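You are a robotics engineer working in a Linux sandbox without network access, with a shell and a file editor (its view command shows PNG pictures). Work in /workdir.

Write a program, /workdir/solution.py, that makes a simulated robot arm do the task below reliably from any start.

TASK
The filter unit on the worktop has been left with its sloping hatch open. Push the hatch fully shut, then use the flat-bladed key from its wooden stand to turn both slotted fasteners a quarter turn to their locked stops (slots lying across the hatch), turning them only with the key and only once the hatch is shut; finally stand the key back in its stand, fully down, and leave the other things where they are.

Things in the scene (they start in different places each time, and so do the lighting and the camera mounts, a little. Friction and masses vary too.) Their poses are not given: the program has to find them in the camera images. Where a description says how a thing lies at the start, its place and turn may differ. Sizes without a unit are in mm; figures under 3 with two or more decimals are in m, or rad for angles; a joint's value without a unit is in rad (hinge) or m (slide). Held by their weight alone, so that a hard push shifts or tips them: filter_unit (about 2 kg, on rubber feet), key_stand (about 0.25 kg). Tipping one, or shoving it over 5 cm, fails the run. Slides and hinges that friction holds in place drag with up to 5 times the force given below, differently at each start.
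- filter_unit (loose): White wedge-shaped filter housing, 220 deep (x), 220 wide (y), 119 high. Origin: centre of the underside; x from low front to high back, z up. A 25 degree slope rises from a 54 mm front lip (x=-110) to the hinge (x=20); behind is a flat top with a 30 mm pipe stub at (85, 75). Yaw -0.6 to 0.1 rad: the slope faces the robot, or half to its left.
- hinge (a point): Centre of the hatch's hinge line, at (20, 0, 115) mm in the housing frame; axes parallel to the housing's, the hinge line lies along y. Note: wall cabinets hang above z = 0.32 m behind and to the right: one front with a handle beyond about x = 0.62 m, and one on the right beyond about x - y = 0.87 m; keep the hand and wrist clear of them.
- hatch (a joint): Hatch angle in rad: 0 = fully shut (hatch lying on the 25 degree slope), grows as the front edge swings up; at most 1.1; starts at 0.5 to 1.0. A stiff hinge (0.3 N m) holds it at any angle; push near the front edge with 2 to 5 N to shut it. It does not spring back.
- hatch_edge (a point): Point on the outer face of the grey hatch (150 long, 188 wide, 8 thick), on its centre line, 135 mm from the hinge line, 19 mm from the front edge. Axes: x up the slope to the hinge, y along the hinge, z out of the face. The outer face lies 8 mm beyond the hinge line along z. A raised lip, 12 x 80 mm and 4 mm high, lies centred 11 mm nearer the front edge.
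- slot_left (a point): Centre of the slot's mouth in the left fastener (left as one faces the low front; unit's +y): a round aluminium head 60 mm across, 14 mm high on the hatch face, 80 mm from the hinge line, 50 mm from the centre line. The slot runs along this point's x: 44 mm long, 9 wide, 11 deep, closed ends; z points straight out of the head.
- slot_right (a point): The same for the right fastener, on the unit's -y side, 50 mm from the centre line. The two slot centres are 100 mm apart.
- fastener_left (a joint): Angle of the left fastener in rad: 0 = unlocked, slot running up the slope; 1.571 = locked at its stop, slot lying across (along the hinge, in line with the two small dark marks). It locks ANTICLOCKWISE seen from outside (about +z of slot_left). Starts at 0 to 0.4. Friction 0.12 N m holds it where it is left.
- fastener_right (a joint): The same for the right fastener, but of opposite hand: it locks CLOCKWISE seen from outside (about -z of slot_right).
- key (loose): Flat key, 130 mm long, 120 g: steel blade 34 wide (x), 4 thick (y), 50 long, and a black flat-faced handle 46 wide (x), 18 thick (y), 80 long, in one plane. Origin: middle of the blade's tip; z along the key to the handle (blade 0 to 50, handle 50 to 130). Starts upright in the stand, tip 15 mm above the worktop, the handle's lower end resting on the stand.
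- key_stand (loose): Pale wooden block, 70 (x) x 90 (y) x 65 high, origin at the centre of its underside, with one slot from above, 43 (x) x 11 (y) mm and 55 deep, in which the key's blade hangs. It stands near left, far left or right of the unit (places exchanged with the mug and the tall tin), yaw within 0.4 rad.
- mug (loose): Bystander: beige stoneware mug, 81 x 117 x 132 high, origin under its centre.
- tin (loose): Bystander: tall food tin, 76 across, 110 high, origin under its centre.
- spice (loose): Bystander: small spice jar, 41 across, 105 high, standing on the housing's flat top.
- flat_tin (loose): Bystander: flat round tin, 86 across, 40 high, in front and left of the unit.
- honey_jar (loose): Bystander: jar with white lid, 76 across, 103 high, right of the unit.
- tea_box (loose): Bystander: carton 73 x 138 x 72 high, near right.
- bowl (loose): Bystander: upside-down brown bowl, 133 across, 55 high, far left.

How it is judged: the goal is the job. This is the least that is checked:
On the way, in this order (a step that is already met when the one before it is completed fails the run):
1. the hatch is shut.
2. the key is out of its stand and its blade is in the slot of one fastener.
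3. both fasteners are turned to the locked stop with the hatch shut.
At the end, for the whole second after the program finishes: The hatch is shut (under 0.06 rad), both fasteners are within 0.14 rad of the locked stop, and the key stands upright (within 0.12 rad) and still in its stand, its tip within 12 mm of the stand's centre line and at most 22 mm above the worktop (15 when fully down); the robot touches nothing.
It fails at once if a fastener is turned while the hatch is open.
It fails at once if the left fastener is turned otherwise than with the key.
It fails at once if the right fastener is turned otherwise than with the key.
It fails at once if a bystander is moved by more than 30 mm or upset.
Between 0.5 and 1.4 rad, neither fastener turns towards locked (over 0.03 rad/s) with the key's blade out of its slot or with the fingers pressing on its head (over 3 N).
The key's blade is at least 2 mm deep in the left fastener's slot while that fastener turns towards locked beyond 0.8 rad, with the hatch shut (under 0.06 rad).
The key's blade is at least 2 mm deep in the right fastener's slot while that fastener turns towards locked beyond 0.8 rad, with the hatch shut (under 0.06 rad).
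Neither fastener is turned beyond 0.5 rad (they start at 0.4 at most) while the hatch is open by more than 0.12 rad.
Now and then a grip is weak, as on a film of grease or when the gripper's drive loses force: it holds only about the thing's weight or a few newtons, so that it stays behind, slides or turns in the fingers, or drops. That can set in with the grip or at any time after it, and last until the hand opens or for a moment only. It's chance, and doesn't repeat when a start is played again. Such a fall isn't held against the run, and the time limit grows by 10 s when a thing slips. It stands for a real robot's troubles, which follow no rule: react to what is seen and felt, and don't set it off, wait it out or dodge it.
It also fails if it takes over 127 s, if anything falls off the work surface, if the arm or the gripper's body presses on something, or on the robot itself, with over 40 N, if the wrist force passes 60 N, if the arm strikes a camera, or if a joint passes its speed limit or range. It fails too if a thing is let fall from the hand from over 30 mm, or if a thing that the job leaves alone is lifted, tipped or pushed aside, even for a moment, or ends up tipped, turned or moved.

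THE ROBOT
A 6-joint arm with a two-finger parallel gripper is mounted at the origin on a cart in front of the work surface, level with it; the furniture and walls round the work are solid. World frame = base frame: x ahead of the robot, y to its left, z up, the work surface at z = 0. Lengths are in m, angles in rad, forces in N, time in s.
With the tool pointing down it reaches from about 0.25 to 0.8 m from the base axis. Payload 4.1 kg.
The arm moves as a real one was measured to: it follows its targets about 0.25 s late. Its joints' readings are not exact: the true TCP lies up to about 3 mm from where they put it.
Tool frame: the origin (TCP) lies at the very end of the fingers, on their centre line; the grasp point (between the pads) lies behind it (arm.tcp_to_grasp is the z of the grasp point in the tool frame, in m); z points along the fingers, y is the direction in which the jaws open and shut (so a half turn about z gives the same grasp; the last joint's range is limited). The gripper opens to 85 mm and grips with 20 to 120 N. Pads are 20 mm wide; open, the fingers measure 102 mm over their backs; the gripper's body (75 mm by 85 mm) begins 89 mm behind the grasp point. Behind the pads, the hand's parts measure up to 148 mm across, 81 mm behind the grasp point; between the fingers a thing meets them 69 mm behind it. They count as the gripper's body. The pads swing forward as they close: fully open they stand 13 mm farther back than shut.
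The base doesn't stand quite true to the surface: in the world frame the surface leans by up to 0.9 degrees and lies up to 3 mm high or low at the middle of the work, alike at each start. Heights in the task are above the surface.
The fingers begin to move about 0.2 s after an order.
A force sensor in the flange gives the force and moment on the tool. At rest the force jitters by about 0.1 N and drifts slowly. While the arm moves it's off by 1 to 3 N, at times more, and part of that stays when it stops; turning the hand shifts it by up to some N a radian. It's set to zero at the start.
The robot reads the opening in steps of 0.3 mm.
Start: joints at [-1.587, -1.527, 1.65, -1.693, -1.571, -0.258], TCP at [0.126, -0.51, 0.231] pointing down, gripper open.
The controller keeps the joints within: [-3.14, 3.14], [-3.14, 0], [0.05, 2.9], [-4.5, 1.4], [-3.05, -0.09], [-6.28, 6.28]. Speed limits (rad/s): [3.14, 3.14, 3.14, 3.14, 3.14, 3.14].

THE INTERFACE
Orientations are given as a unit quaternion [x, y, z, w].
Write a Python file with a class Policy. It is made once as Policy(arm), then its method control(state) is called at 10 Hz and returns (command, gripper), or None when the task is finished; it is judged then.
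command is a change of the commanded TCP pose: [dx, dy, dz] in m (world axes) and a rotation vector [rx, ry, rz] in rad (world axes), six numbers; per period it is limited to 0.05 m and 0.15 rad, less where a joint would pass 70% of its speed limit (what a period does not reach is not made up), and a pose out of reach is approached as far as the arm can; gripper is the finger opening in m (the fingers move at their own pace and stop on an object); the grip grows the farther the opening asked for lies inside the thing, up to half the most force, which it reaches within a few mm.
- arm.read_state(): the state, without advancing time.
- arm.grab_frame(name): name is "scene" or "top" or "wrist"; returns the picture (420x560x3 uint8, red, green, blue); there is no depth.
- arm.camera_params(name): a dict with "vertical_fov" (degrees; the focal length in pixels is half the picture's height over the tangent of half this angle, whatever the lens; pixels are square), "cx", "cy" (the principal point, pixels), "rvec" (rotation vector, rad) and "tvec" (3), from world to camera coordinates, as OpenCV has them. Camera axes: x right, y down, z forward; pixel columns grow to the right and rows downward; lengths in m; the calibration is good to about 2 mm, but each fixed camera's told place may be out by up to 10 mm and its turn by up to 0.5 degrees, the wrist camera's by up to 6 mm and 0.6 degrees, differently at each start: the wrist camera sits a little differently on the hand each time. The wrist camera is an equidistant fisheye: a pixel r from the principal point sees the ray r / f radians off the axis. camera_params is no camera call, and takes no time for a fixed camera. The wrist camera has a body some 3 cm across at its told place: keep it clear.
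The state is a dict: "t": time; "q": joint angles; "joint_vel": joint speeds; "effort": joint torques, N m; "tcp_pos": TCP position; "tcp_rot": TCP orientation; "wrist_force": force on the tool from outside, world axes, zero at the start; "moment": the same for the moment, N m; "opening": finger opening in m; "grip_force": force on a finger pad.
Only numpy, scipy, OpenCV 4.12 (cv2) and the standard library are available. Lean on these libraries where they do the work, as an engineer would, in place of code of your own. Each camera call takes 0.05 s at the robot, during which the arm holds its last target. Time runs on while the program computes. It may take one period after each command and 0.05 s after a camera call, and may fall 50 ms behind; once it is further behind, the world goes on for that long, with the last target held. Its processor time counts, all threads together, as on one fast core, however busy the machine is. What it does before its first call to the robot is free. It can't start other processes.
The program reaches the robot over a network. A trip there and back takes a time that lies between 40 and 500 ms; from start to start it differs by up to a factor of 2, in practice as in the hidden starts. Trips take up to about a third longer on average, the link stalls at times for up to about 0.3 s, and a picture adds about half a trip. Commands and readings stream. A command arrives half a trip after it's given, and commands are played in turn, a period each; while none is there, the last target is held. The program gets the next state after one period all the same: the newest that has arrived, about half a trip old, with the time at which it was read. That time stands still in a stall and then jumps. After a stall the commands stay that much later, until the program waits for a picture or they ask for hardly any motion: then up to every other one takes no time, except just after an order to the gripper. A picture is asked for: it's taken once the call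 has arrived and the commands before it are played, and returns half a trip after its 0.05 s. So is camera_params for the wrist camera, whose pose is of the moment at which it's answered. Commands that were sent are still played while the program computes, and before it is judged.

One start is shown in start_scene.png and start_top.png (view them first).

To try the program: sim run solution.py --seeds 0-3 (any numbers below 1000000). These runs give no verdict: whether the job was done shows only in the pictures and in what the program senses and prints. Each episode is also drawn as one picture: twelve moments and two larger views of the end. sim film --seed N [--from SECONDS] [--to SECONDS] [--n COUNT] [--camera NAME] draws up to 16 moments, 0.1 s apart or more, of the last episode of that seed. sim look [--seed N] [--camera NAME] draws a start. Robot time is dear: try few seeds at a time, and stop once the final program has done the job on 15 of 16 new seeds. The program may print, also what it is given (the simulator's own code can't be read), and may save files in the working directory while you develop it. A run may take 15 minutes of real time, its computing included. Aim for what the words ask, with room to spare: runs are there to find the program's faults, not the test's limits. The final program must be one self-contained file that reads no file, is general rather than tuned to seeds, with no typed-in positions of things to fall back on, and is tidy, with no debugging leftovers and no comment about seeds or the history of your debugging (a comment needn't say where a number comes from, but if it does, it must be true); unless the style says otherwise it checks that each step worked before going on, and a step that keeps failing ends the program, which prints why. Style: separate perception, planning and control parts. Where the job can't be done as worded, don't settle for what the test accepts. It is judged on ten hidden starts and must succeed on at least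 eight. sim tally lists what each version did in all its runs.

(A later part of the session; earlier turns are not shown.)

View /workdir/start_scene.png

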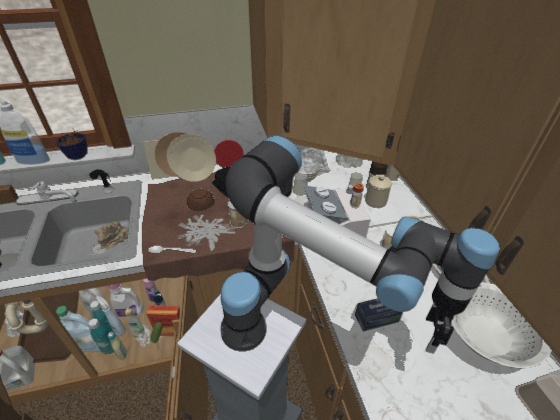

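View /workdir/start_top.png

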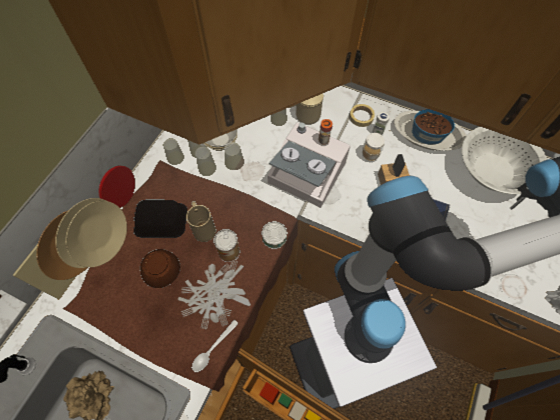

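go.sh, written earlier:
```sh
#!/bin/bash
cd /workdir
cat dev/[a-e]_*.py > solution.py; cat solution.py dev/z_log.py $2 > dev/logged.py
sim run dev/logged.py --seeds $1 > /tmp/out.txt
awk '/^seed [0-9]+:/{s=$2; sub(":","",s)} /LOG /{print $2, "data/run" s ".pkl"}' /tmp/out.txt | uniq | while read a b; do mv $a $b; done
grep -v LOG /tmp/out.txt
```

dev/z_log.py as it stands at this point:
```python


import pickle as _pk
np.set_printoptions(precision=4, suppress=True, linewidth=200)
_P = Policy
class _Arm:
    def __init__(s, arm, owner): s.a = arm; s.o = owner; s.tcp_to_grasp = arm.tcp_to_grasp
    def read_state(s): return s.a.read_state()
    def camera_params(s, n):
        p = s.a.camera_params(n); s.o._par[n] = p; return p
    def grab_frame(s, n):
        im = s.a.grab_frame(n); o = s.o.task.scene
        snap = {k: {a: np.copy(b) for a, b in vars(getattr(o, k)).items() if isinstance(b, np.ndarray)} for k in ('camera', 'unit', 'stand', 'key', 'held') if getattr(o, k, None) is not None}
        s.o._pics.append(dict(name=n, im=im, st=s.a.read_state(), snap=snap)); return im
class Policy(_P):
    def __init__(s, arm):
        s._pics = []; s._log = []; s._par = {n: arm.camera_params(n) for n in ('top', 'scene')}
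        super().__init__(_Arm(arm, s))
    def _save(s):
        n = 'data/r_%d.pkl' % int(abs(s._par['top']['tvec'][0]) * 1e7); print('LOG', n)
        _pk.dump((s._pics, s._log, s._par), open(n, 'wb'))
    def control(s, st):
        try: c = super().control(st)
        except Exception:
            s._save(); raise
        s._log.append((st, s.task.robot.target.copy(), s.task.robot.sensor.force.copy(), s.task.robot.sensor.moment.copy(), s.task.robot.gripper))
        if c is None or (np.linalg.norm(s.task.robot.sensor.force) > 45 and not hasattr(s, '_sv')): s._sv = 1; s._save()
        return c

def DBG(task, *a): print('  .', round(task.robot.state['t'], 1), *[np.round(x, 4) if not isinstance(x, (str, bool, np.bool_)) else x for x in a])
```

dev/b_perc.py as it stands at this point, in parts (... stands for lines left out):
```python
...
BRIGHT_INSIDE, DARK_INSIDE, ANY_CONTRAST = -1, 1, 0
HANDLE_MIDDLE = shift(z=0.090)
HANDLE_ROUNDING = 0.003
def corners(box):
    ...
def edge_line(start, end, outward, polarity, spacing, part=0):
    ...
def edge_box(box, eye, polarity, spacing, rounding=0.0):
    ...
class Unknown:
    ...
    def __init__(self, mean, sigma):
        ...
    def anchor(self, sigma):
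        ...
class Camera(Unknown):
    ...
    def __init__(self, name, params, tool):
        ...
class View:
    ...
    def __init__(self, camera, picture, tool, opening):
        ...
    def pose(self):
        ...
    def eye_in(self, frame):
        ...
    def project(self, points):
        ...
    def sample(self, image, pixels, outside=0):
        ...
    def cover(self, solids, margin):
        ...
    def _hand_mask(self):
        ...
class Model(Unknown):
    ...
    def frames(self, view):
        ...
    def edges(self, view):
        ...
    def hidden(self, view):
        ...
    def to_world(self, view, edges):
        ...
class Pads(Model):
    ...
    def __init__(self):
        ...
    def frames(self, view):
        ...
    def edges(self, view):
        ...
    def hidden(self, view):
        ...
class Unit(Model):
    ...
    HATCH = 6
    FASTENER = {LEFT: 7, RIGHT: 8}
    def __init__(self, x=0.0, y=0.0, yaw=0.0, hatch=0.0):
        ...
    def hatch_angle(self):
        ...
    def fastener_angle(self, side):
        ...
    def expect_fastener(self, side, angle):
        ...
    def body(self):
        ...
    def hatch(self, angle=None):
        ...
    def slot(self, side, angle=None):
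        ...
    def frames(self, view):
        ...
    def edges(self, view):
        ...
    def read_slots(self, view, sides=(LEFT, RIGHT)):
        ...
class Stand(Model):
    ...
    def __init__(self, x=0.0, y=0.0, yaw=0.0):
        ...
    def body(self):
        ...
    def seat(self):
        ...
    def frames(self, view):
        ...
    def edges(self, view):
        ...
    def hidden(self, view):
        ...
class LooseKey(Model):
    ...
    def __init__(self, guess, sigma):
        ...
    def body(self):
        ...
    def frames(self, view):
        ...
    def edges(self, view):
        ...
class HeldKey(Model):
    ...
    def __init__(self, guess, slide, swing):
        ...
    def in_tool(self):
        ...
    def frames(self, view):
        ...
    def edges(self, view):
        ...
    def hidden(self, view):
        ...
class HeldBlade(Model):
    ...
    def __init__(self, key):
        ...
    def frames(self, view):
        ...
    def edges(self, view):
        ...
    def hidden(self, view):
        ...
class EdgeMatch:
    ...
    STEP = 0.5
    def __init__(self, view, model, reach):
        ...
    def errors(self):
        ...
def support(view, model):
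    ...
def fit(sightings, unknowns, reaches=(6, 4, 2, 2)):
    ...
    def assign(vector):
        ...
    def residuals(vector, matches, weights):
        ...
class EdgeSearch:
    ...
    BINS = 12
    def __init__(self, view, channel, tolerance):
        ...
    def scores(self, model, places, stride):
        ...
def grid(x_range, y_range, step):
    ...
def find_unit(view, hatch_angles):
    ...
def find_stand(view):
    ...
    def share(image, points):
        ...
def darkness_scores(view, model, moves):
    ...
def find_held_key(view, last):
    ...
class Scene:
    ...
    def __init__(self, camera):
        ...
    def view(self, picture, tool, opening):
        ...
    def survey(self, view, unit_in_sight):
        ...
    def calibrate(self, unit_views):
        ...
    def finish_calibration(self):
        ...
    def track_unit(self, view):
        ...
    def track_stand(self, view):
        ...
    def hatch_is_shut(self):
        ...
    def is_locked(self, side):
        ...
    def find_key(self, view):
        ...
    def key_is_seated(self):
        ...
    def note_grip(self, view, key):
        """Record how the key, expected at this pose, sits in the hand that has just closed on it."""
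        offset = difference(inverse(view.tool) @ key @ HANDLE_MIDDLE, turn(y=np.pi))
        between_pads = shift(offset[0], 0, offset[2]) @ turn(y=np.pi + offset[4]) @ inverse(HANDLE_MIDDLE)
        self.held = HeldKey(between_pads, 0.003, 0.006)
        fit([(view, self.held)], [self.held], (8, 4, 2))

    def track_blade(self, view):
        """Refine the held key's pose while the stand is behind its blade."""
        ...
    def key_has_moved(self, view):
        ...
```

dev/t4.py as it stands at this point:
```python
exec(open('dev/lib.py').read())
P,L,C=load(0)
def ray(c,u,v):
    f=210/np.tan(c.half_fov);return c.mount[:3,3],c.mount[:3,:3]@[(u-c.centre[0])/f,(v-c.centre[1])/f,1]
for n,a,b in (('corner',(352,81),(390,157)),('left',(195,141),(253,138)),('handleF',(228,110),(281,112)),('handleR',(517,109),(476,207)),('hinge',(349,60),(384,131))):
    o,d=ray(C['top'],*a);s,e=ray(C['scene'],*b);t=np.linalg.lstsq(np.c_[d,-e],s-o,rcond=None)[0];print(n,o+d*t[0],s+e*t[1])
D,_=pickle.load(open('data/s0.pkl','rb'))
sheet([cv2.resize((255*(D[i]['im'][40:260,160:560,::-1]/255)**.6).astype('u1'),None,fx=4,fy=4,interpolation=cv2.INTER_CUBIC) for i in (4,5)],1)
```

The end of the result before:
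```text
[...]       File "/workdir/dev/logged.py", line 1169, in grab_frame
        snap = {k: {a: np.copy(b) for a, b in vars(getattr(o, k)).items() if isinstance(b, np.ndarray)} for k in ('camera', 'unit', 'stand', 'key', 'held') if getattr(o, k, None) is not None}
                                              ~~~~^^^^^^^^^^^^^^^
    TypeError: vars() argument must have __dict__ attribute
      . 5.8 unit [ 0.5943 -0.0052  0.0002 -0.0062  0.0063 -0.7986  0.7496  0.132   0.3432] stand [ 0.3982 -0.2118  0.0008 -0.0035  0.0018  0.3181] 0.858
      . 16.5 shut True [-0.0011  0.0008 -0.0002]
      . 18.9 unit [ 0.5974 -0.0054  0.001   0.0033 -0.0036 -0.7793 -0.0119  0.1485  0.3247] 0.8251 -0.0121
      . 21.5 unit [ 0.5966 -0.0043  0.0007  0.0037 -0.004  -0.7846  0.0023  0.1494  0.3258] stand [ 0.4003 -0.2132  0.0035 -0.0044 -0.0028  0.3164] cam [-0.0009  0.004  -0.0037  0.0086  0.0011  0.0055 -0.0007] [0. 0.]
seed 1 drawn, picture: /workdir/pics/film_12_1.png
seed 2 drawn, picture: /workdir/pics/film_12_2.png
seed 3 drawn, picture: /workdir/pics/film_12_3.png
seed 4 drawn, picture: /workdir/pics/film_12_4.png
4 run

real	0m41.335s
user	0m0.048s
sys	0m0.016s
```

```bash
cd /workdir; sed -i "s/'stand', 'key', 'held'/'stand', 'held'/" dev/z_log.py; dev/go.sh 1-1
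```

```text
seed 1: ran (71.26 s, 1.28 s of it while the program computed)
  peaks (forces smoothed over 0.04 s; joint_speed as a share of its limit): {'wrist_N': 33.05, 'joint_speed': 0.64}
  printed:
      . 5.5 unit [ 0.5704 -0.0001 -0.0019 -0.0045  0.0054 -0.8522  0.5645  0.2935  0.1567] stand [ 0.3821 -0.2324  0.0028 -0.0042  0.0005  0.1569] 0.8735
      . 14.5 shut True [-0.0012  0.0005 -0.0016]
      . 16.8 unit [ 0.5727 -0.0017  0.0006 -0.0027  0.0028 -0.8547 -0.0076  0.2965  0.153 ] 0.8156 -0.0077
      . 19.4 unit [ 0.5727 -0.0003  0.0016  0.0017 -0.0023 -0.8519 -0.0043  0.2925  0.1566] stand [ 0.3831 -0.2324  0.0035 -0.0051 -0.0028  0.1613] cam [ 0.0031 -0.0009  0.0001  0.0078  0.0019  0.005   0.0016] [0. 0.]
      . 22.3 grip [ 0.0018  0.0002 -0.0017  0.0002 -0.0011  0.0006] 0.0169 59.575 [-0.5494  0.7598  2.6052]
      . 27.4 hover [ 0.573  -0.0004  0.0015  0.0015 -0.0023 -0.847  -0.0075  0.2909  0.1591] 0.7681
      . 32.9 in True -0.0107 [-1.5372 -0.7549  8.4572] 60.1802
      . 37.4 turn 0.1432 0.3939 1.7685 [-1.3541 -0.0785  0.3213] 0.0169 59.3057
      . 39.6 after [ 0.5724 -0.0008  0.0013  0.0009 -0.0021 -0.8505 -0.0156  0.2917  1.5765] 0.8571
      . 43.0 hover [ 0.5732 -0.0004  0.0016  0.0016 -0.0021 -0.8484 -0.0016  0.2903  1.571 ] 0.7941
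      . 48.8 in True -0.0114 [-0.5149 -0.0705  6.971 ] 59.9812
      . 53.4 turn 0.3853 0.6456 1.7849 [-4.2252  1.3909  1.0118] 0.0169 59.4843
      . 55.5 after [ 0.5733  0.0004  0.0013  0.0015 -0.0025 -0.8473 -0.0132  1.5726  1.573 ] 0.9299
      . 58.7 tip before [0.0169 0.0002 0.0695]
      . 58.7 tip [0.0168 0.0001 0.0703] stand [ 0.383  -0.2324  0.0033 -0.0051 -0.0028  0.1704] 1.0
      . 67.2 down True [ 0.0003 -0.0004 -0.0031]
      . 69.8 final [-0.0013 -0.0046  1.     -0.0017  0.0005 -0.0008]
    done: hatch shut, both fasteners locked, key in its stand
seed 1 drawn, picture: /workdir/pics/film_13_1.png
1 run
```

```bash
cd /workdir; python3 - <<'E'
s=open('dev/b_perc.py').read()
s=s.replace('''[self.held], (8, 4, 2))
''','''[self.held], (8, 4, 2))
        if self.key_is_seated():    # from this near, the key gives the stand's height best
            self.stand.x[2] = self.stand.mean[2] = self.held.frames(view)[0][2, 3] - KEY_REST_HEIGHT
''')
open('dev/b_perc.py','w').write(s)
E
dev/go.sh 5-12
```

```text
seed 5: ran (81.03 s, 1.31 s of it while the program computed)
  peaks (forces smoothed over 0.04 s; joint_speed as a share of its limit): {'wrist_N': 40.25, 'joint_speed': 0.6}
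  printed:
      . 6.5 unit [ 0.5878  0.0267 -0.0017 -0.0091  0.0073 -0.6572  0.5191  0.16    0.1585] stand [ 0.4104 -0.1791  0.0002  0.0009 -0.0038  0.1229] 0.897
      . 16.0 shut True [-0.0007  0.0003 -0.0014]
      . 18.8 unit [ 0.5905  0.0261 -0.0006 -0.007   0.0055 -0.6599  0.0044  0.1582  0.1584] 0.8539 0.0044
      . 21.7 unit [ 0.5901  0.0274  0.0005 -0.003   0.0022 -0.6553  0.0089  0.156   0.163 ] stand [ 0.4111 -0.1794  0.0031 -0.0001 -0.0045  0.118 ] cam [-0.0026  0.0056 -0.0015  0.0045  0.0016 -0.0021  0.0001] [0. 0.]
      . 25.1 grip [ 0.0014  0.     -0.0011  0.0001 -0.0008 -0.    ] 0.0169 59.703 [-0.3872 -0.3885  1.5905]
      . 30.6 hover [ 0.5906  0.0277  0.0004 -0.0029  0.0017 -0.6529  0.0002  0.1562  0.1609] 0.8872
      . 37.9 in True -0.0111 [-1.8579 -1.3033  9.299 ] 60.6046
      . 42.6 turn 0.1394 0.3938 1.7559 [-0.8738 -0.9438 -0.4383] 0.0169 59.3227
      . 45.1 after [ 0.5904  0.0266  0.0002 -0.0036  0.0021 -0.6544 -0.004   0.1558  1.5757] 0.9533
      . 48.9 hover [ 0.5906  0.0267  0.0004 -0.0034  0.0021 -0.6517  0.0006  0.1535  1.5731] 0.9254
      . 55.8 in True -0.0106 [-2.0488 -0.7485 10.6133] 60.682
      . 61.0 turn 0.3624 0.5685 1.7781 [-3.8471  1.1861  0.4087] 0.0169 59.5673
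      . 63.6 after [ 0.5905  0.0273  0.0001 -0.0032  0.0016 -0.6571 -0.0082  1.547   1.5601] 0.9404
      . 66.9 tip before [0.0173 0.     0.0688]
      . 66.9 tip [0.0175 0.     0.0696] stand [ 0.4117 -0.1794  0.0009 -0.0002 -0.0045  0.1198] 1.0
      . 76.4 down True [ 0.0002 -0.0002 -0.0009]
      . 79.5 final [-0.0014  0.0041  1.     -0.0005 -0.0003 -0.0009]
    done: hatch shut, both fasteners locked, key in its stand
seed 6: ran (92.94 s, 1.23 s of it while the program computed)
  peaks (forces smoothed over 0.04 s; joint_speed as a share of its limit): {'wrist_N': 40.06, 'joint_speed': 0.53}
  printed:
      . 6.2 unit [ 0.5715 -0.0931 -0.0001 -0.0062  0.0042 -0.5907  0.9842  0.2485  0.2637] stand [ 0.4235 -0.2245  0.002  -0.0003 -0.0054 -0.3465] 0.9581
      . 18.4 shut True [-0.0017  0.0005 -0.0003]
      . 21.0 unit [ 0.5744 -0.0942  0.001  -0.0076  0.0048 -0.5916 -0.0084  0.2509  0.2681] 0.7978 -0.0086
      . 23.4 unit [ 0.5735 -0.0931  0.0017 -0.0052  0.0031 -0.5912  0.0027  0.253   0.2679] stand [ 0.4247 -0.225   0.004  -0.0026 -0.0066 -0.3539] cam [-0.0028 -0.      0.0032  0.0076  0.0027  0.0053  0.0025] [0. 0.]
      . 26.7 grip [ 0.002   0.0001 -0.0015  0.     -0.0011 -0.    ] 0.0169 59.9724 [0.5822 0.0831 1.7263]
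      . 31.7 hover [ 0.5734 -0.0932  0.0017 -0.005   0.003  -0.5912  0.0028  0.2527  0.2688] 0.8582
      . 39.0 in True -0.0124 [-2.8259 -1.2497 12.8766] 61.3503
      . 42.0 after [ 0.574  -0.0932  0.0014 -0.0051  0.0028 -0.5916 -0.0046  0.2534  0.2516] 0.9058
      . 43.6 hover [ 0.5735 -0.0931  0.0016 -0.005   0.003  -0.5905  0.002   0.2522  0.2685] 0.837
      . 50.7 in True -0.0122 [-3.2669 -0.7506 11.6754] 61.3077
      . 55.4 turn 0.3472 0.5803 1.7639 [-1.2241 -0.4988  0.0692] 0.0169 59.7709
      . 57.9 after [ 0.5733 -0.0938  0.0014 -0.0055  0.003  -0.5928 -0.0059  0.2536  1.5809] 0.8581
      . 61.5 hover [ 0.5737 -0.094   0.0014 -0.0054  0.0031 -0.5918 -0.0027  0.2502  1.5762] 0.8881
      . 68.2 in True -0.0109 [-2.3173  0.1832  9.4393] 60.7115
      . 73.3 turn 0.393 0.6745 1.7883 [-3.3945  1.3491  1.1102] 0.0169 60.1713
      . 75.7 after [ 0.5737 -0.0925  0.0014 -0.0052  0.0028 -0.5899 -0.0066  1.5921  1.5777] 0.8267
      . 79.2 tip before [0.0169 0.0001 0.0693]
      . 79.2 tip [0.0171 0.0001 0.0699] stand [ 0.4254 -0.2252  0.0014 -0.0026 -0.0065 -0.3596] 1.0
      . 88.4 down True [ 0.0001  0.     -0.0008]
      . 91.4 final [-0.0012  0.0015  1.     -0.0006 -0.0003 -0.0007]
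    done: hatch shut, both fasteners locked, key in its stand
seed 7: ran (75.88 s, 1.33 s of it while the program computed)
  peaks (forces smoothed over 0.04 s; joint_speed as a share of its limit): {'wrist_N': 38.94, 'joint_speed': 0.5}
  printed:
      . 6.3 unit [ 0.5758 -0.0603 -0.0011 -0.0086  0.0042 -0.4412  0.9667  0.0295  0.2054] stand [ 0.4248 -0.2131  0.0029  0.0011 -0.0031 -0.1658] 0.9524
      . 18.2 shut True [-0.0017  0.0003 -0.0009]
      . 20.8 unit [ 0.5795 -0.0603 -0.001  -0.0082  0.0039 -0.4439  0.0158  0.0525  0.2101] 0.7288 0.0158
      . 23.4 unit [ 0.5784 -0.0587  0.0021 -0.0021  0.0006 -0.4364 -0.0091  0.04    0.2099] stand [ 0.4275 -0.2129  0.0039 -0.0016 -0.0064 -0.1757] cam [ 0.0014  0.0012  0.0007  0.0105 -0.0025  0.0066  0.0013] [0. 0.]
      . 26.8 grip [ 0.0015  0.0001 -0.0013 -0.0005 -0.0011 -0.0001] 0.0169 59.9684 [-0.4115 -0.2235  2.3549]
      . 31.8 hover [ 0.5785 -0.0587  0.0017 -0.002   0.0005 -0.4384 -0.0128  0.0369  0.2084] 0.8271
      . 38.5 in True -0.0109 [-2.3381 -0.6045  8.3312] 60.7609
      . 41.4 after [ 0.5787 -0.0587  0.0015 -0.0023  0.0006 -0.4389 -0.0159  0.0365  0.0424] 0.8832
      . 42.8 hover [ 0.5788 -0.0587  0.0016 -0.0023  0.0005 -0.4389 -0.0164  0.0372  0.0496] 0.8806
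      . 49.2 in True -0.0104 [-3.2417 -0.1665 13.8809] 61.5078
      . 52.0 after [ 0.5788 -0.0587  0.0016 -0.0023  0.0005 -0.4399 -0.0156  0.0367  0.0942] 0.9065
      . 53.9 hover [ 0.5788 -0.0587  0.0016 -0.0022  0.0006 -0.4399 -0.0154  0.0366  0.0948] 0.8815
      . 60.5 in True -0.0104 [-1.4196 -0.7116  9.2948] 60.9092
      . 63.3 after [ 0.5788 -0.0586  0.0016 -0.0023  0.0006 -0.4389 -0.0153  0.0363  0.0998] 0.8561
      . 64.9 hover [ 0.5788 -0.0587  0.0016 -0.0022  0.0005 -0.4397 -0.016   0.0366  0.0949] 0.8741
      . 71.4 in True -0.0104 [-2.2581 -0.2721 10.1646] 60.9152
      . 74.3 after [ 0.5788 -0.0586  0.0016 -0.0023  0.0006 -0.439  -0.0155  0.0369  0.0698] 0.8732
    stopped: the right fastener does not lock
seed 8: stopped at 127.01 s: out of time (127.01 s, 5.28 s of it while the program computed)
  peaks (forces smoothed over 0.04 s; joint_speed as a share of its limit): {'wrist_N': 32.91, 'joint_speed': 0.4}
  printed:
      . 5.8 unit [ 0.5662 -0.0049 -0.0028 -0.0068  0.0052 -0.6076  0.4855  0.2424  0.1239] stand [ 0.3498 -0.2563  0.0018 -0.0044 -0.0017 -0.389 ] 0.976
      . 15.1 shut True [-0.0017  0.0005 -0.0027]
      . 17.6 unit [ 0.5682 -0.0049 -0.0003 -0.0096  0.0067 -0.6101 -0.01    0.2428  0.1191] 0.8778 -0.01
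      . 20.5 unit [ 0.5672 -0.0049  0.0007 -0.0089  0.0061 -0.6135 -0.0091  0.2437  0.1173] stand [ 0.351  -0.2548  0.003  -0.0042 -0.0052 -0.3934] cam [ 0.0017 -0.0005  0.0005  0.0066 -0.0032 -0.0019  0.0023] [0. 0.]
      . 23.5 grip [ 0.0018  0.0002 -0.0012 -0.0004 -0.0011 -0.0001] 0.0169 59.9706 [0.4024 0.1898 2.2765]
      . 28.7 hover [ 0.568  -0.0045  0.0005 -0.0085  0.0057 -0.6082 -0.0109  0.2432  0.1146] 0.9124
      . 34.5 in True -0.0107 [-1.7804 -0.7325 10.8779] 60.9861
      . 39.4 turn 0.5213 0.7574 1.7837 [-2.2007 -2.4787  1.4735] 0.0169 60.4158
      . 41.7 after [ 0.5668 -0.0054  0.0004 -0.009   0.006  -0.6086 -0.0133  0.2417  1.5772] 0.9459
      . 45.4 moved [ 0.2117  0.0005 -0.9773 -0.0176 -0.0002  0.111 ] 0.0169 59.5602
    the key has slipped; taking a new grip
      . 49.3 moved over stand [-0.1791  0.0012 -0.9838  0.0152  0.0001  0.0684]
      . 51.6 tip before [0.0152 0.0001 0.0684]
      . 51.6 tip [0.0173 0.0001 0.0691] stand [ 0.3516 -0.2551  0.0007 -0.0042 -0.0052 -0.3996] 1.0
      . 60.1 down True [ 0.0005 -0.0002 -0.0004]
      . 62.7 final [-0.0009 -0.0005  1.     -0.0003 -0.0002 -0.0008]
      . 65.5 grip [ 0.0012  0.0001  0.0001 -0.0004 -0.0008 -0.0001] 0.0169 59.7652 [ 0.0764 -0.1154  2.5463]
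      . 71.0 moved [ 0.2217  0.0004 -0.9751 -0.0195 -0.0002  0.1163] 0.0169 59.405
    the key has slipped; taking a new grip
      . 75.0 moved over stand [ 0.225   0.0004 -0.9744 -0.0214 -0.0002  0.1233]
      . 76.5 moved over stand [ 0.2211  0.0004 -0.9753 -0.0193 -0.0002  0.1157]
      . 78.0 moved over stand [-0.1842  0.0012 -0.9829  0.0158  0.0001  0.0669]
      . 80.2 tip before [0.0158 0.0001 0.0669]
      . 80.2 tip [0.0175 0.0001 0.0674] stand [ 0.3517 -0.2551  0.0003 -0.0042 -0.0052 -0.3996] 1.0
      . 88.6 down True [ 0.0006 -0.0003 -0.0002]
      . 91.4 final [-0.0008 -0.0007  1.     -0.0002 -0.0003 -0.0007]
      . 94.3 grip [ 0.001   0.0001  0.0007 -0.0002 -0.0008 -0.0001] 0.0169 59.7552 [ 0.0278 -0.6586  2.4753]
      . 99.8 moved [ 0.2223  0.0002 -0.975  -0.0198 -0.0002  0.1173] 0.0169 59.3949
    the key has slipped; taking a new grip
      . 103.7 moved over stand [ 0.2222  0.0003 -0.975  -0.0198 -0.0002  0.1176]
      . 104.7 moved over stand [ 0.2193  0.0004 -0.9757 -0.0192 -0.0002  0.1157]
      . 106.0 moved over stand [-0.1884  0.0011 -0.9821  0.0162  0.0001  0.0663]
      . 108.3 tip before [0.0162 0.0001 0.0663]
      . 108.3 tip [0.0177 0.0001 0.0668] stand [ 0.3517 -0.2551  0.0004 -0.0042 -0.0052 -0.3986] 1.0
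      . 116.6 down True [ 0.0003 -0.0002 -0.0002]
      . 119.5 final [-0.0009 -0.0002  1.     -0.0004 -0.0002 -0.0008]
      . 122.4 grip [ 0.0011  0.0001  0.0005 -0.0002 -0.0008 -0.0001] 0.0169 59.7372 [0.259  0.0063 1.9942]
seed 9: ran (83.16 s, 1.22 s of it while the program computed)
  peaks (forces smoothed over 0.04 s; joint_speed as a share of its limit): {'wrist_N': 46.15, 'joint_speed': 0.56}
  printed:
      . 6.4 unit [ 0.5759 -0.1224  0.0008 -0.0028  0.0022 -0.6823  0.5204  0.0555  0.2765] stand [ 0.3358 -0.3153  0.0021 -0.0016 -0.0014 -0.1705] 0.9515
      . 16.9 shut True [-0.001   0.0003 -0.0002]
      . 19.6 unit [ 0.5773 -0.1224  0.0015 -0.0027  0.0019 -0.681  -0.0021  0.0531  0.2776] 0.7989 -0.0023
      . 22.6 unit [ 0.5772 -0.1222  0.0017 -0.0023  0.0015 -0.6796  0.0034  0.0523  0.2792] stand [ 0.3353 -0.3149  0.0035 -0.0031 -0.0001 -0.1729] cam [-0.0029  0.0003  0.002   0.0007 -0.0014  0.0018  0.0006] [0. 0.]
      . 26.0 grip [ 0.0022  0.     -0.0019 -0.     -0.0014 -0.    ] 0.0169 59.6963 [-0.1486 -0.7512  2.4509]
      . 31.7 hover [ 0.577  -0.1225  0.0017 -0.0022  0.0015 -0.6808  0.0034  0.0526  0.2808] 0.8444
      . 39.1 in True -0.0122 [-1.5246 -0.2435  9.7181] 60.6344
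      . 43.9 turn 0.1987 0.4261 1.7625 [-1.4315 -0.2681  0.229 ] 0.0169 59.4686
      . 46.4 after [ 0.5767 -0.1234  0.0015 -0.0027  0.0014 -0.686  -0.0059  0.0554  1.5697] 0.8808
      . 50.1 hover [ 0.5775 -0.1235  0.0015 -0.0024  0.0015 -0.6825 -0.0023  0.05    1.5737] 0.8741
      . 57.2 in True -0.0109 [-0.9763 -0.4673  8.1059] 60.4719
      . 62.4 turn 0.004 0.2204 1.7595 [-3.2842  2.4763 -0.2079] 0.0169 59.3817
      . 64.9 after [ 0.5775 -0.1219  0.0013 -0.0024  0.001  -0.681  -0.0104  1.5809  1.5665] 0.9477
      . 68.5 tip before [0.0166 0.     0.0697]
      . 68.5 tip [0.0172 0.0001 0.0703] stand [ 0.336  -0.315   0.0008 -0.0031 -0.0001 -0.1699] 1.0
      . 78.5 down True [ 0.0002 -0.0001 -0.0009]
      . 81.6 final [-0.0015 -0.0006  1.     -0.0011 -0.     -0.0005]
    done: hatch shut, both fasteners locked, key in its stand
seed 10: ran (123.09 s, 2.01 s of it while the program computed)
  peaks (forces smoothed over 0.04 s; joint_speed as a share of its limit): {'wrist_N': 26.61, 'joint_speed': 0.45}
  printed:
      . 5.5 unit [ 0.5749 -0.0579  0.0023 -0.009   0.0057 -0.5917  0.6247  0.0938  0.341 ] stand [ 0.4925 -0.3616  0.0015 -0.0044 -0.0014 -0.194 ] 0.8024
      . 15.9 shut True [-0.0004  0.0006  0.0011]
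      . 18.4 unit [ 0.5776 -0.0578  0.0001 -0.0016  0.001  -0.5892 -0.0103  0.1064  0.3307] 0.8278 -0.0103
      . 21.2 unit [ 0.5767 -0.0571  0.0006 -0.0013  0.0007 -0.5879 -0.0029  0.1055  0.3321] stand [ 0.4933 -0.362   0.0043 -0.0034 -0.0033 -0.1939] cam [ 0.0023 -0.0012 -0.0033  0.0061  0.0051  0.0046  0.0018] [0. 0.]
      . 24.3 grip [ 0.0019  0.     -0.0013 -0.0002 -0.0007 -0.    ] 0.0175 30.5254 [ 0.3341 -0.0154  0.7289]
      . 29.8 moved [-0.3092  0.0009 -0.951   0.0292  0.0001  0.0649] 0.0169 66.9514
    the key has slipped; taking a new grip
      . 33.3 tip before [0.0292 0.0001 0.0649]
      . 33.3 tip [0.0332 0.     0.0652] stand [ 0.494  -0.3622  0.0027 -0.0034 -0.0033 -0.199 ] 1.0
      . 41.3 down True [ 0.0005 -0.0003 -0.0002]
      . 44.1 final [-0.0011  0.0017  1.     -0.0003 -0.0005 -0.0009]
      . 47.0 grip [ 0.0011  0.      0.0004 -0.0004 -0.0005 -0.    ] 0.0169 59.9588 [-0.8164  0.1741  1.5928]
      . 52.3 moved [-0.4243  0.0014 -0.9055  0.0458  0.      0.0597] 0.0175 32.2949
    the key has slipped; taking a new grip
      . 55.9 tip before [0.0458 0.     0.0597]
      . 55.9 tip [ 0.0507 -0.      0.0578] stand [ 0.4942 -0.3623  0.0024 -0.0034 -0.0033 -0.1994] 1.0
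      . 66.2 down False [ 0.0002 -0.0001 -0.0062]
      . 69.2 final [-0.0004  0.0017  1.      0.0002 -0.0003 -0.0005]
      . 72.1 grip [ 0.0009  0.      0.0005 -0.0004 -0.0005 -0.    ] 0.0169 59.9849 [-0.3508 -0.0105  1.838 ]
      . 77.3 hover [ 0.5771 -0.0572  0.0008 -0.0012  0.0008 -0.582   0.0007  0.1052  0.3311] 0.8175
      . 83.6 in True -0.0115 [-1.8346 -0.4142  8.2571] 60.7628
      . 88.3 turn 0.4629 0.7186 1.7851 [-3.2409 -1.2426  1.6913] 0.0169 60.3475
      . 90.4 after [ 0.576  -0.0578  0.0004 -0.002   0.001  -0.5852 -0.0084  0.1061  1.602 ] 0.9281
      . 93.7 hover [ 0.5779 -0.0574  0.0008 -0.0016  0.001  -0.5823 -0.0001  0.1011  1.5755] 0.7483
      . 99.9 in True -0.0113 [-1.3456 -0.1308  8.8131] 60.8041
      . 104.6 turn 0.117 0.339 1.7729 [-5.6128  3.3853  0.0128] 0.0169 59.8323
      . 106.8 after [ 0.5779 -0.056   0.0003 -0.0011  0.0002 -0.5786 -0.014   1.5668  1.5737] 0.8704
      . 110.3 tip before [0.0293 0.     0.0639]
      . 110.3 tip [0.0294 0.     0.064 ] stand [ 0.4941 -0.3622  0.0025 -0.0034 -0.0033 -0.1995] 1.0
      . 118.9 down True [ 0.0004 -0.0002 -0.0005]
      . 121.6 final [-0.0011  0.0016  1.     -0.0004 -0.0004 -0.0008]
    done: hatch shut, both fasteners locked, key in its stand
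seed 11: ran (77.73 s, 1.25 s of it while the program computed)
  peaks (forces smoothed over 0.04 s; joint_speed as a share of its limit): {'wrist_N': 45.15, 'joint_speed': 0.52}
  printed:
      . 6.1 unit [ 0.5774 -0.0353 -0.0012 -0.0101  0.0057 -0.4992  0.8748  0.1085  0.1902] stand [ 0.4539 -0.2191  0.0024  0.0031 -0.0043 -0.0267] 0.8988
      . 16.7 shut True [-0.0013  0.0004 -0.0012]
      . 19.2 unit [ 0.5818 -0.0337 -0.0016 -0.0017  0.001  -0.4923  0.0096  0.1052  0.1937] 0.8239 0.0097
      . 21.8 unit [ 0.5802 -0.0334 -0.0001 -0.0036  0.0019 -0.4967  0.0113  0.111   0.1897] stand [ 0.4554 -0.2184  0.0038 -0.0006 -0.0057 -0.0309] cam [-0.0013 -0.0024 -0.0029  0.0077 -0.0079 -0.0003  0.0009] [0. 0.]
      . 25.1 grip [ 0.0016  0.0001 -0.0015 -0.0003 -0.001  -0.    ] 0.0169 60.0759 [-0.2483 -0.4096  1.3438]
      . 30.2 hover [ 0.5804 -0.0338 -0.0003 -0.0035  0.0017 -0.495   0.0071  0.1105  0.1888] 0.8358
      . 36.6 in True -0.0109 [-2.822  -0.7971  9.0842] 60.9876
      . 41.5 turn 0.383 0.6123 1.7756 [-2.8328 -2.1415  1.1999] 0.0169 60.0628
      . 43.8 after [ 0.5798 -0.0343 -0.0003 -0.0037  0.0018 -0.4954  0.0082  0.1084  1.5457] 0.8627
      . 47.3 hover [ 0.5805 -0.0344 -0.0003 -0.004   0.0019 -0.4965  0.0073  0.1089  1.5734] 0.8667
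      . 53.9 in True -0.0107 [-3.8407 -0.8971 12.5606] 61.4485
      . 58.9 turn 0.2647 0.4891 1.7752 [-5.397   1.5369  0.8673] 0.0169 59.9842
      . 61.3 after [ 0.58   -0.0329 -0.0004 -0.0038  0.0016 -0.4978  0.0004  1.5667  1.5817] 0.9051
      . 64.4 tip before [0.0171 0.0001 0.0692]
      . 64.4 tip [0.0176 0.0001 0.0697] stand [ 0.456  -0.2184  0.0014 -0.0007 -0.0056 -0.034 ] 1.0
      . 73.4 down True [ 0.0003 -0.0002 -0.0008]
      . 76.2 final [-0.001   0.0051  1.     -0.0006 -0.0005 -0.0008]
    done: hatch shut, both fasteners locked, key in its stand
seed 12: ran (117.72 s, 1.33 s of it while the program computed)
  peaks (forces smoothed over 0.04 s; joint_speed as a share of its limit): {'wrist_N': 37.33, 'joint_speed': 0.55}
  printed:
      . 6.3 unit [ 0.5672 -0.0761 -0.0004 -0.006   0.0053 -0.7235  0.5335  0.2809  0.1191] stand [ 0.3387 -0.4125  0.0008  0.0009  0.0001  0.1504] 0.9524
      . 16.6 shut True [-0.0012  0.0005 -0.0006]
      . 19.3 unit [ 0.5695 -0.0776  0.0005 -0.0062  0.0053 -0.7259 -0.0013  0.2796  0.1244] 0.8483 -0.0014
      . 22.6 unit [ 0.5692 -0.0765  0.0011 -0.0038  0.0031 -0.7218  0.004   0.2774  0.1274] stand [ 0.3392 -0.4121  0.0043 -0.0008 -0.0018  0.1533] cam [-0.0012  0.002   0.0034  0.0063  0.0058  0.0001  0.003 ] [0. 0.]
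      . 26.0 grip [ 0.0014  0.0001 -0.0014 -0.0001 -0.001  -0.    ] 0.0169 59.7081 [-0.5677 -0.2113  2.5059]
      . 32.0 hover [ 0.5696 -0.0764  0.001  -0.0037  0.0026 -0.7216 -0.0044  0.278   0.1218] 0.8993
      . 39.1 in True -0.0112 [-2.121  -1.036  10.8046] 60.7548
      . 41.9 after [ 0.5698 -0.0763  0.0009 -0.004   0.0029 -0.7215 -0.0049  0.2764  0.0986] 0.8929
      . 43.6 hover [ 0.5698 -0.0765  0.0009 -0.0039  0.0028 -0.7225 -0.0052  0.2774  0.0933] 0.903
      . 50.8 in True -0.011 [-2.7067 -1.1778 12.1926] 60.8833
      . 53.6 after [ 0.5698 -0.0764  0.0009 -0.0039  0.0029 -0.7221 -0.0047  0.277   0.0961] 0.8921
      . 55.3 hover [ 0.5699 -0.0766  0.0009 -0.0039  0.0028 -0.723  -0.0054  0.2778  0.0911] 0.903
      . 62.4 in True -0.011 [-3.1528 -1.6705 12.8151] 61.0812
      . 65.1 after [ 0.5698 -0.0764  0.0009 -0.004   0.0029 -0.7216 -0.0049  0.277   0.0975] 0.8986
      . 66.9 hover [ 0.5699 -0.0766  0.0009 -0.0039  0.0028 -0.7228 -0.0053  0.2775  0.0905] 0.9104
      . 73.9 in True -0.0109 [-1.3994 -1.2943  9.1595] 60.6215
      . 79.3 turn 0.6346 0.8441 1.7792 [ 3.9129 -2.9738 -0.0356] 0.0169 59.6656
      . 81.8 after [ 0.5691 -0.0772  0.0009 -0.0044  0.0032 -0.7253 -0.0071  0.2782  1.574 ] 0.9481
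      . 85.6 hover [ 0.5695 -0.0772  0.0011 -0.0042  0.0032 -0.7207 -0.0013  0.2745  1.5775] 0.9023
      . 92.6 in True -0.0108 [-2.243  -0.566   9.7283] 60.8491
      . 97.3 turn 0.0441 0.306 1.7613 [-3.4138  1.3249  0.2462] 0.0169 59.6015
      . 99.8 after [ 0.5695 -0.076   0.0009 -0.0039  0.0029 -0.7214 -0.0037  1.5654  1.5724] 0.902
      . 103.8 tip before [0.0172 0.0001 0.0691]
      . 103.8 tip [0.0173 0.     0.0697] stand [ 0.3401 -0.4119  0.0018 -0.0008 -0.0019  0.1578] 1.0
      . 113.2 down True [ 0.0001 -0.0002 -0.0008]
      . 116.2 final [-0.0012  0.0041  1.     -0.0007 -0.0004 -0.0008]
    done: hatch shut, both fasteners locked, key in its stand
seed 5 drawn, picture: /workdir/pics/film_21_5.png
seed 6 drawn, picture: /workdir/pics/film_21_6.png
seed 7 drawn, picture: /workdir/pics/film_21_7.png
seed 8 drawn, picture: /workdir/pics/film_21_8.png
seed 9 drawn, picture: /workdir/pics/film_21_9.png
seed 10 drawn, picture: /workdir/pics/film_21_10.png
seed 11 drawn, picture: /workdir/pics/film_21_11.png
seed 12 drawn, picture: /workdir/pics/film_21_12.png
8 run
```

```bash
cd /workdir; ls data/run*; python3 -c "
exec(open('dev/lib.py').read())
for s in (5,9,11):
  P,L,C=load(s)
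  F=np.array([np.linalg.norm(l[2]) for l in L]);print(s,[(round(L[i][0]['t'],1),round(F[i])) for i in range(1,len(F)-1) if F[i]>12 and F[i]==F[max(0,i-8):i+8].max()])
i=F.argmax()
for st,tg,f,m,g in L[i-16:i+6]: print(round(st['t'],2),(difference(T(st),tg)[:3]*1e3).round(1),(st['tcp_pos']*1e3).round(1),f.round(1))
P,L,C=load(10)
for a,b in((23,31),(46,54),(60,67)): print([(round(l[0]['t'],1),round(l[0]['opening']*1e3,1),round(l[0]['grip_force'])) for l in L if a<l[0]['t']<b][::2])
sheet([gam(p) for p in P[4:20]],4)
"; sim film --seed 8 --from 44.5 --to 78 --n 8 --camera wrist
```

View /tmp/a.png

```text
data/run0.pkl
data/run1.pkl
data/run10.pkl
data/run11.pkl
data/run12.pkl
data/run2.pkl
data/run3.pkl
data/run4.pkl
data/run5.pkl
data/run6.pkl
data/run7.pkl
data/run9.pkl
5 [(16.5, 42), (38.3, 19), (56.2, 20), (76.8, 23)]
9 [(17.3, 47), (39.5, 23), (57.6, 20), (57.6, 20), (78.8, 21)]
11 [(17.0, 46), (36.9, 18), (54.3, 20), (73.7, 19)]
15.43 [-0.   0.3  2.1] [497.4   9.5  74.8] [1.7 1.1 5.6]
15.53 [-0.   0.3  2.1] [497.5   9.5  74.5] [1.5 0.9 5.7]
15.62 [-0.   0.3  2.1] [497.6   9.4  74.3] [1.6 1.1 5.6]
15.72 [-0.   0.3  2.1] [497.7   9.4  74.2] [1.9 1.  5.6]
15.77 [-0.   0.3  2.1] [497.7   9.4  74.1] [1.5 0.7 5.4]
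15.85 [-0.   0.3  2.1] [497.8   9.4  73.9] [1.3 0.9 5.7]
15.98 [-0.   0.3  2.1] [497.9   9.3  73.6] [1.1 1.6 5.8]
16.12 [-0.1  0.3  2.1] [498.    9.2  73.2] [0.8 1.1 5.5]
16.23 [-0.1  0.3  2.1] [498.1   9.1  73. ] [0.9 1.1 5.1]
16.32 [-0.1  0.3  2.1] [498.1   9.1  72.8] [1.  1.1 5.5]
16.42 [-0.1  0.3  2.1] [498.2   9.1  72.7] [-1.9  2.4  7.9]
16.52 [-0.   0.3  2.1] [498.3   9.1  72.6] [-5.6  3.4 12.1]
16.62 [ 0.8 -0.1  0.3] [498.4   9.1  72.5] [-11.6   5.2  18.2]
16.72 [ 0.8 -0.1 -4.3] [498.5   9.1  72.4] [-17.2   7.   23.9]
16.82 [  0.7  -0.1 -13.3] [498.6   9.1  72.3] [-22.8   8.4  28.9]
16.94 [  0.4  -0.  -26.8] [498.7   9.1  72.2] [-26.4   9.8  33.4]
17.02 [  0.3  -0.  -35.8] [498.7   9.1  72.1] [-28.3  10.2  35.1]
17.11 [  0.1   0.1 -40.1] [498.6   9.1  72.2] [-20.9   7.9  26.1]
17.19 [ -2.9   1.5 -44.4] [498.3   9.2  72.7] [-3.1  1.6  5.3]
17.33 [ -8.6   4.1 -49.9] [497.8   9.1  76.9] [-0.1 -0.3 -0.8]
17.43 [-16.4   8.2 -56.9] [498.    9.1  84.3] [-0.5  0.3 -0.7]
17.53 [-26.6  13.7 -67.2] [498.4   9.1  93.2] [0.8 0.4 0.2]
[(23.1, 49.9, 0), (23.3, 49.9, 0), (23.5, 49.9, 0), (23.7, 22.9, 0), (24.4, 17.5, 31), (24.6, 17.5, 31), (24.8, 17.5, 30), (25.0, 17.5, 30), (25.2, 17.5, 30), (25.3, 17.5, 30), (26.1, 17.5, 30), (26.2, 17.5, 30), (26.4, 17.5, 30), (26.6, 17.5, 30), (26.8, 17.5, 30), (27.1, 17.5, 30), (27.3, 17.5, 30), (27.4, 17.5, 30), (27.6, 17.5, 30), (27.9, 17.5, 30), (27.9, 17.5, 30), (28.3, 17.5, 30), (28.5, 16.9, 67), (28.6, 16.9, 67), (28.9, 16.9, 67), (29.1, 16.9, 67), (29.1, 16.9, 67), (30.3, 16.9, 67), (30.5, 16.9, 67), (30.6, 16.9, 67), (30.9, 16.9, 67)]
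[(46.0, 49.9, 0), (46.2, 49.9, 0), (46.4, 21.6, 0), (47.1, 16.9, 60), (47.3, 17.5, 33), (47.5, 17.5, 33), (47.6, 17.5, 33), (47.9, 17.5, 33), (48.0, 17.5, 33), (48.8, 17.5, 33), (49.0, 17.5, 33), (49.2, 17.5, 33), (49.4, 17.5, 33), (49.6, 17.5, 33), (49.8, 17.5, 33), (50.0, 17.5, 33), (50.2, 17.5, 33), (50.4, 17.5, 33), (50.6, 17.5, 33), (50.8, 17.5, 33), (51.0, 17.5, 33), (51.1, 17.5, 33), (51.4, 17.5, 33), (51.6, 17.5, 32), (51.8, 17.5, 32), (52.8, 17.5, 32), (53.1, 17.5, 32), (53.2, 17.5, 32), (53.4, 17.5, 32), (53.7, 17.5, 32), (53.9, 17.5, 32)]
[(60.1, 17.5, 32), (60.3, 17.5, 32), (61.0, 17.5, 32), (61.2, 17.5, 32), (61.3, 17.5, 32), (61.6, 17.5, 32), (61.8, 17.5, 32), (61.9, 17.5, 32), (62.1, 17.5, 32), (62.4, 17.5, 32), (62.6, 17.5, 32), (62.8, 17.5, 32), (62.9, 17.5, 32), (63.1, 17.5, 32), (63.3, 17.5, 32), (63.5, 17.5, 32), (63.7, 17.5, 33), (63.9, 17.5, 33), (64.1, 17.5, 33), (64.3, 17.5, 33), (64.5, 17.5, 33), (64.8, 17.5, 33), (64.9, 17.5, 33), (65.1, 17.5, 33), (65.3, 17.5, 33), (65.5, 17.5, 33), (65.7, 17.5, 33), (65.9, 17.5, 33), (66.2, 17.5, 33), (66.3, 17.5, 33), (66.5, 17.5, 33), (66.7, 17.5, 33), (66.9, 44.5, 0)]
picture: /workdir/pics/part_0_8.png
```

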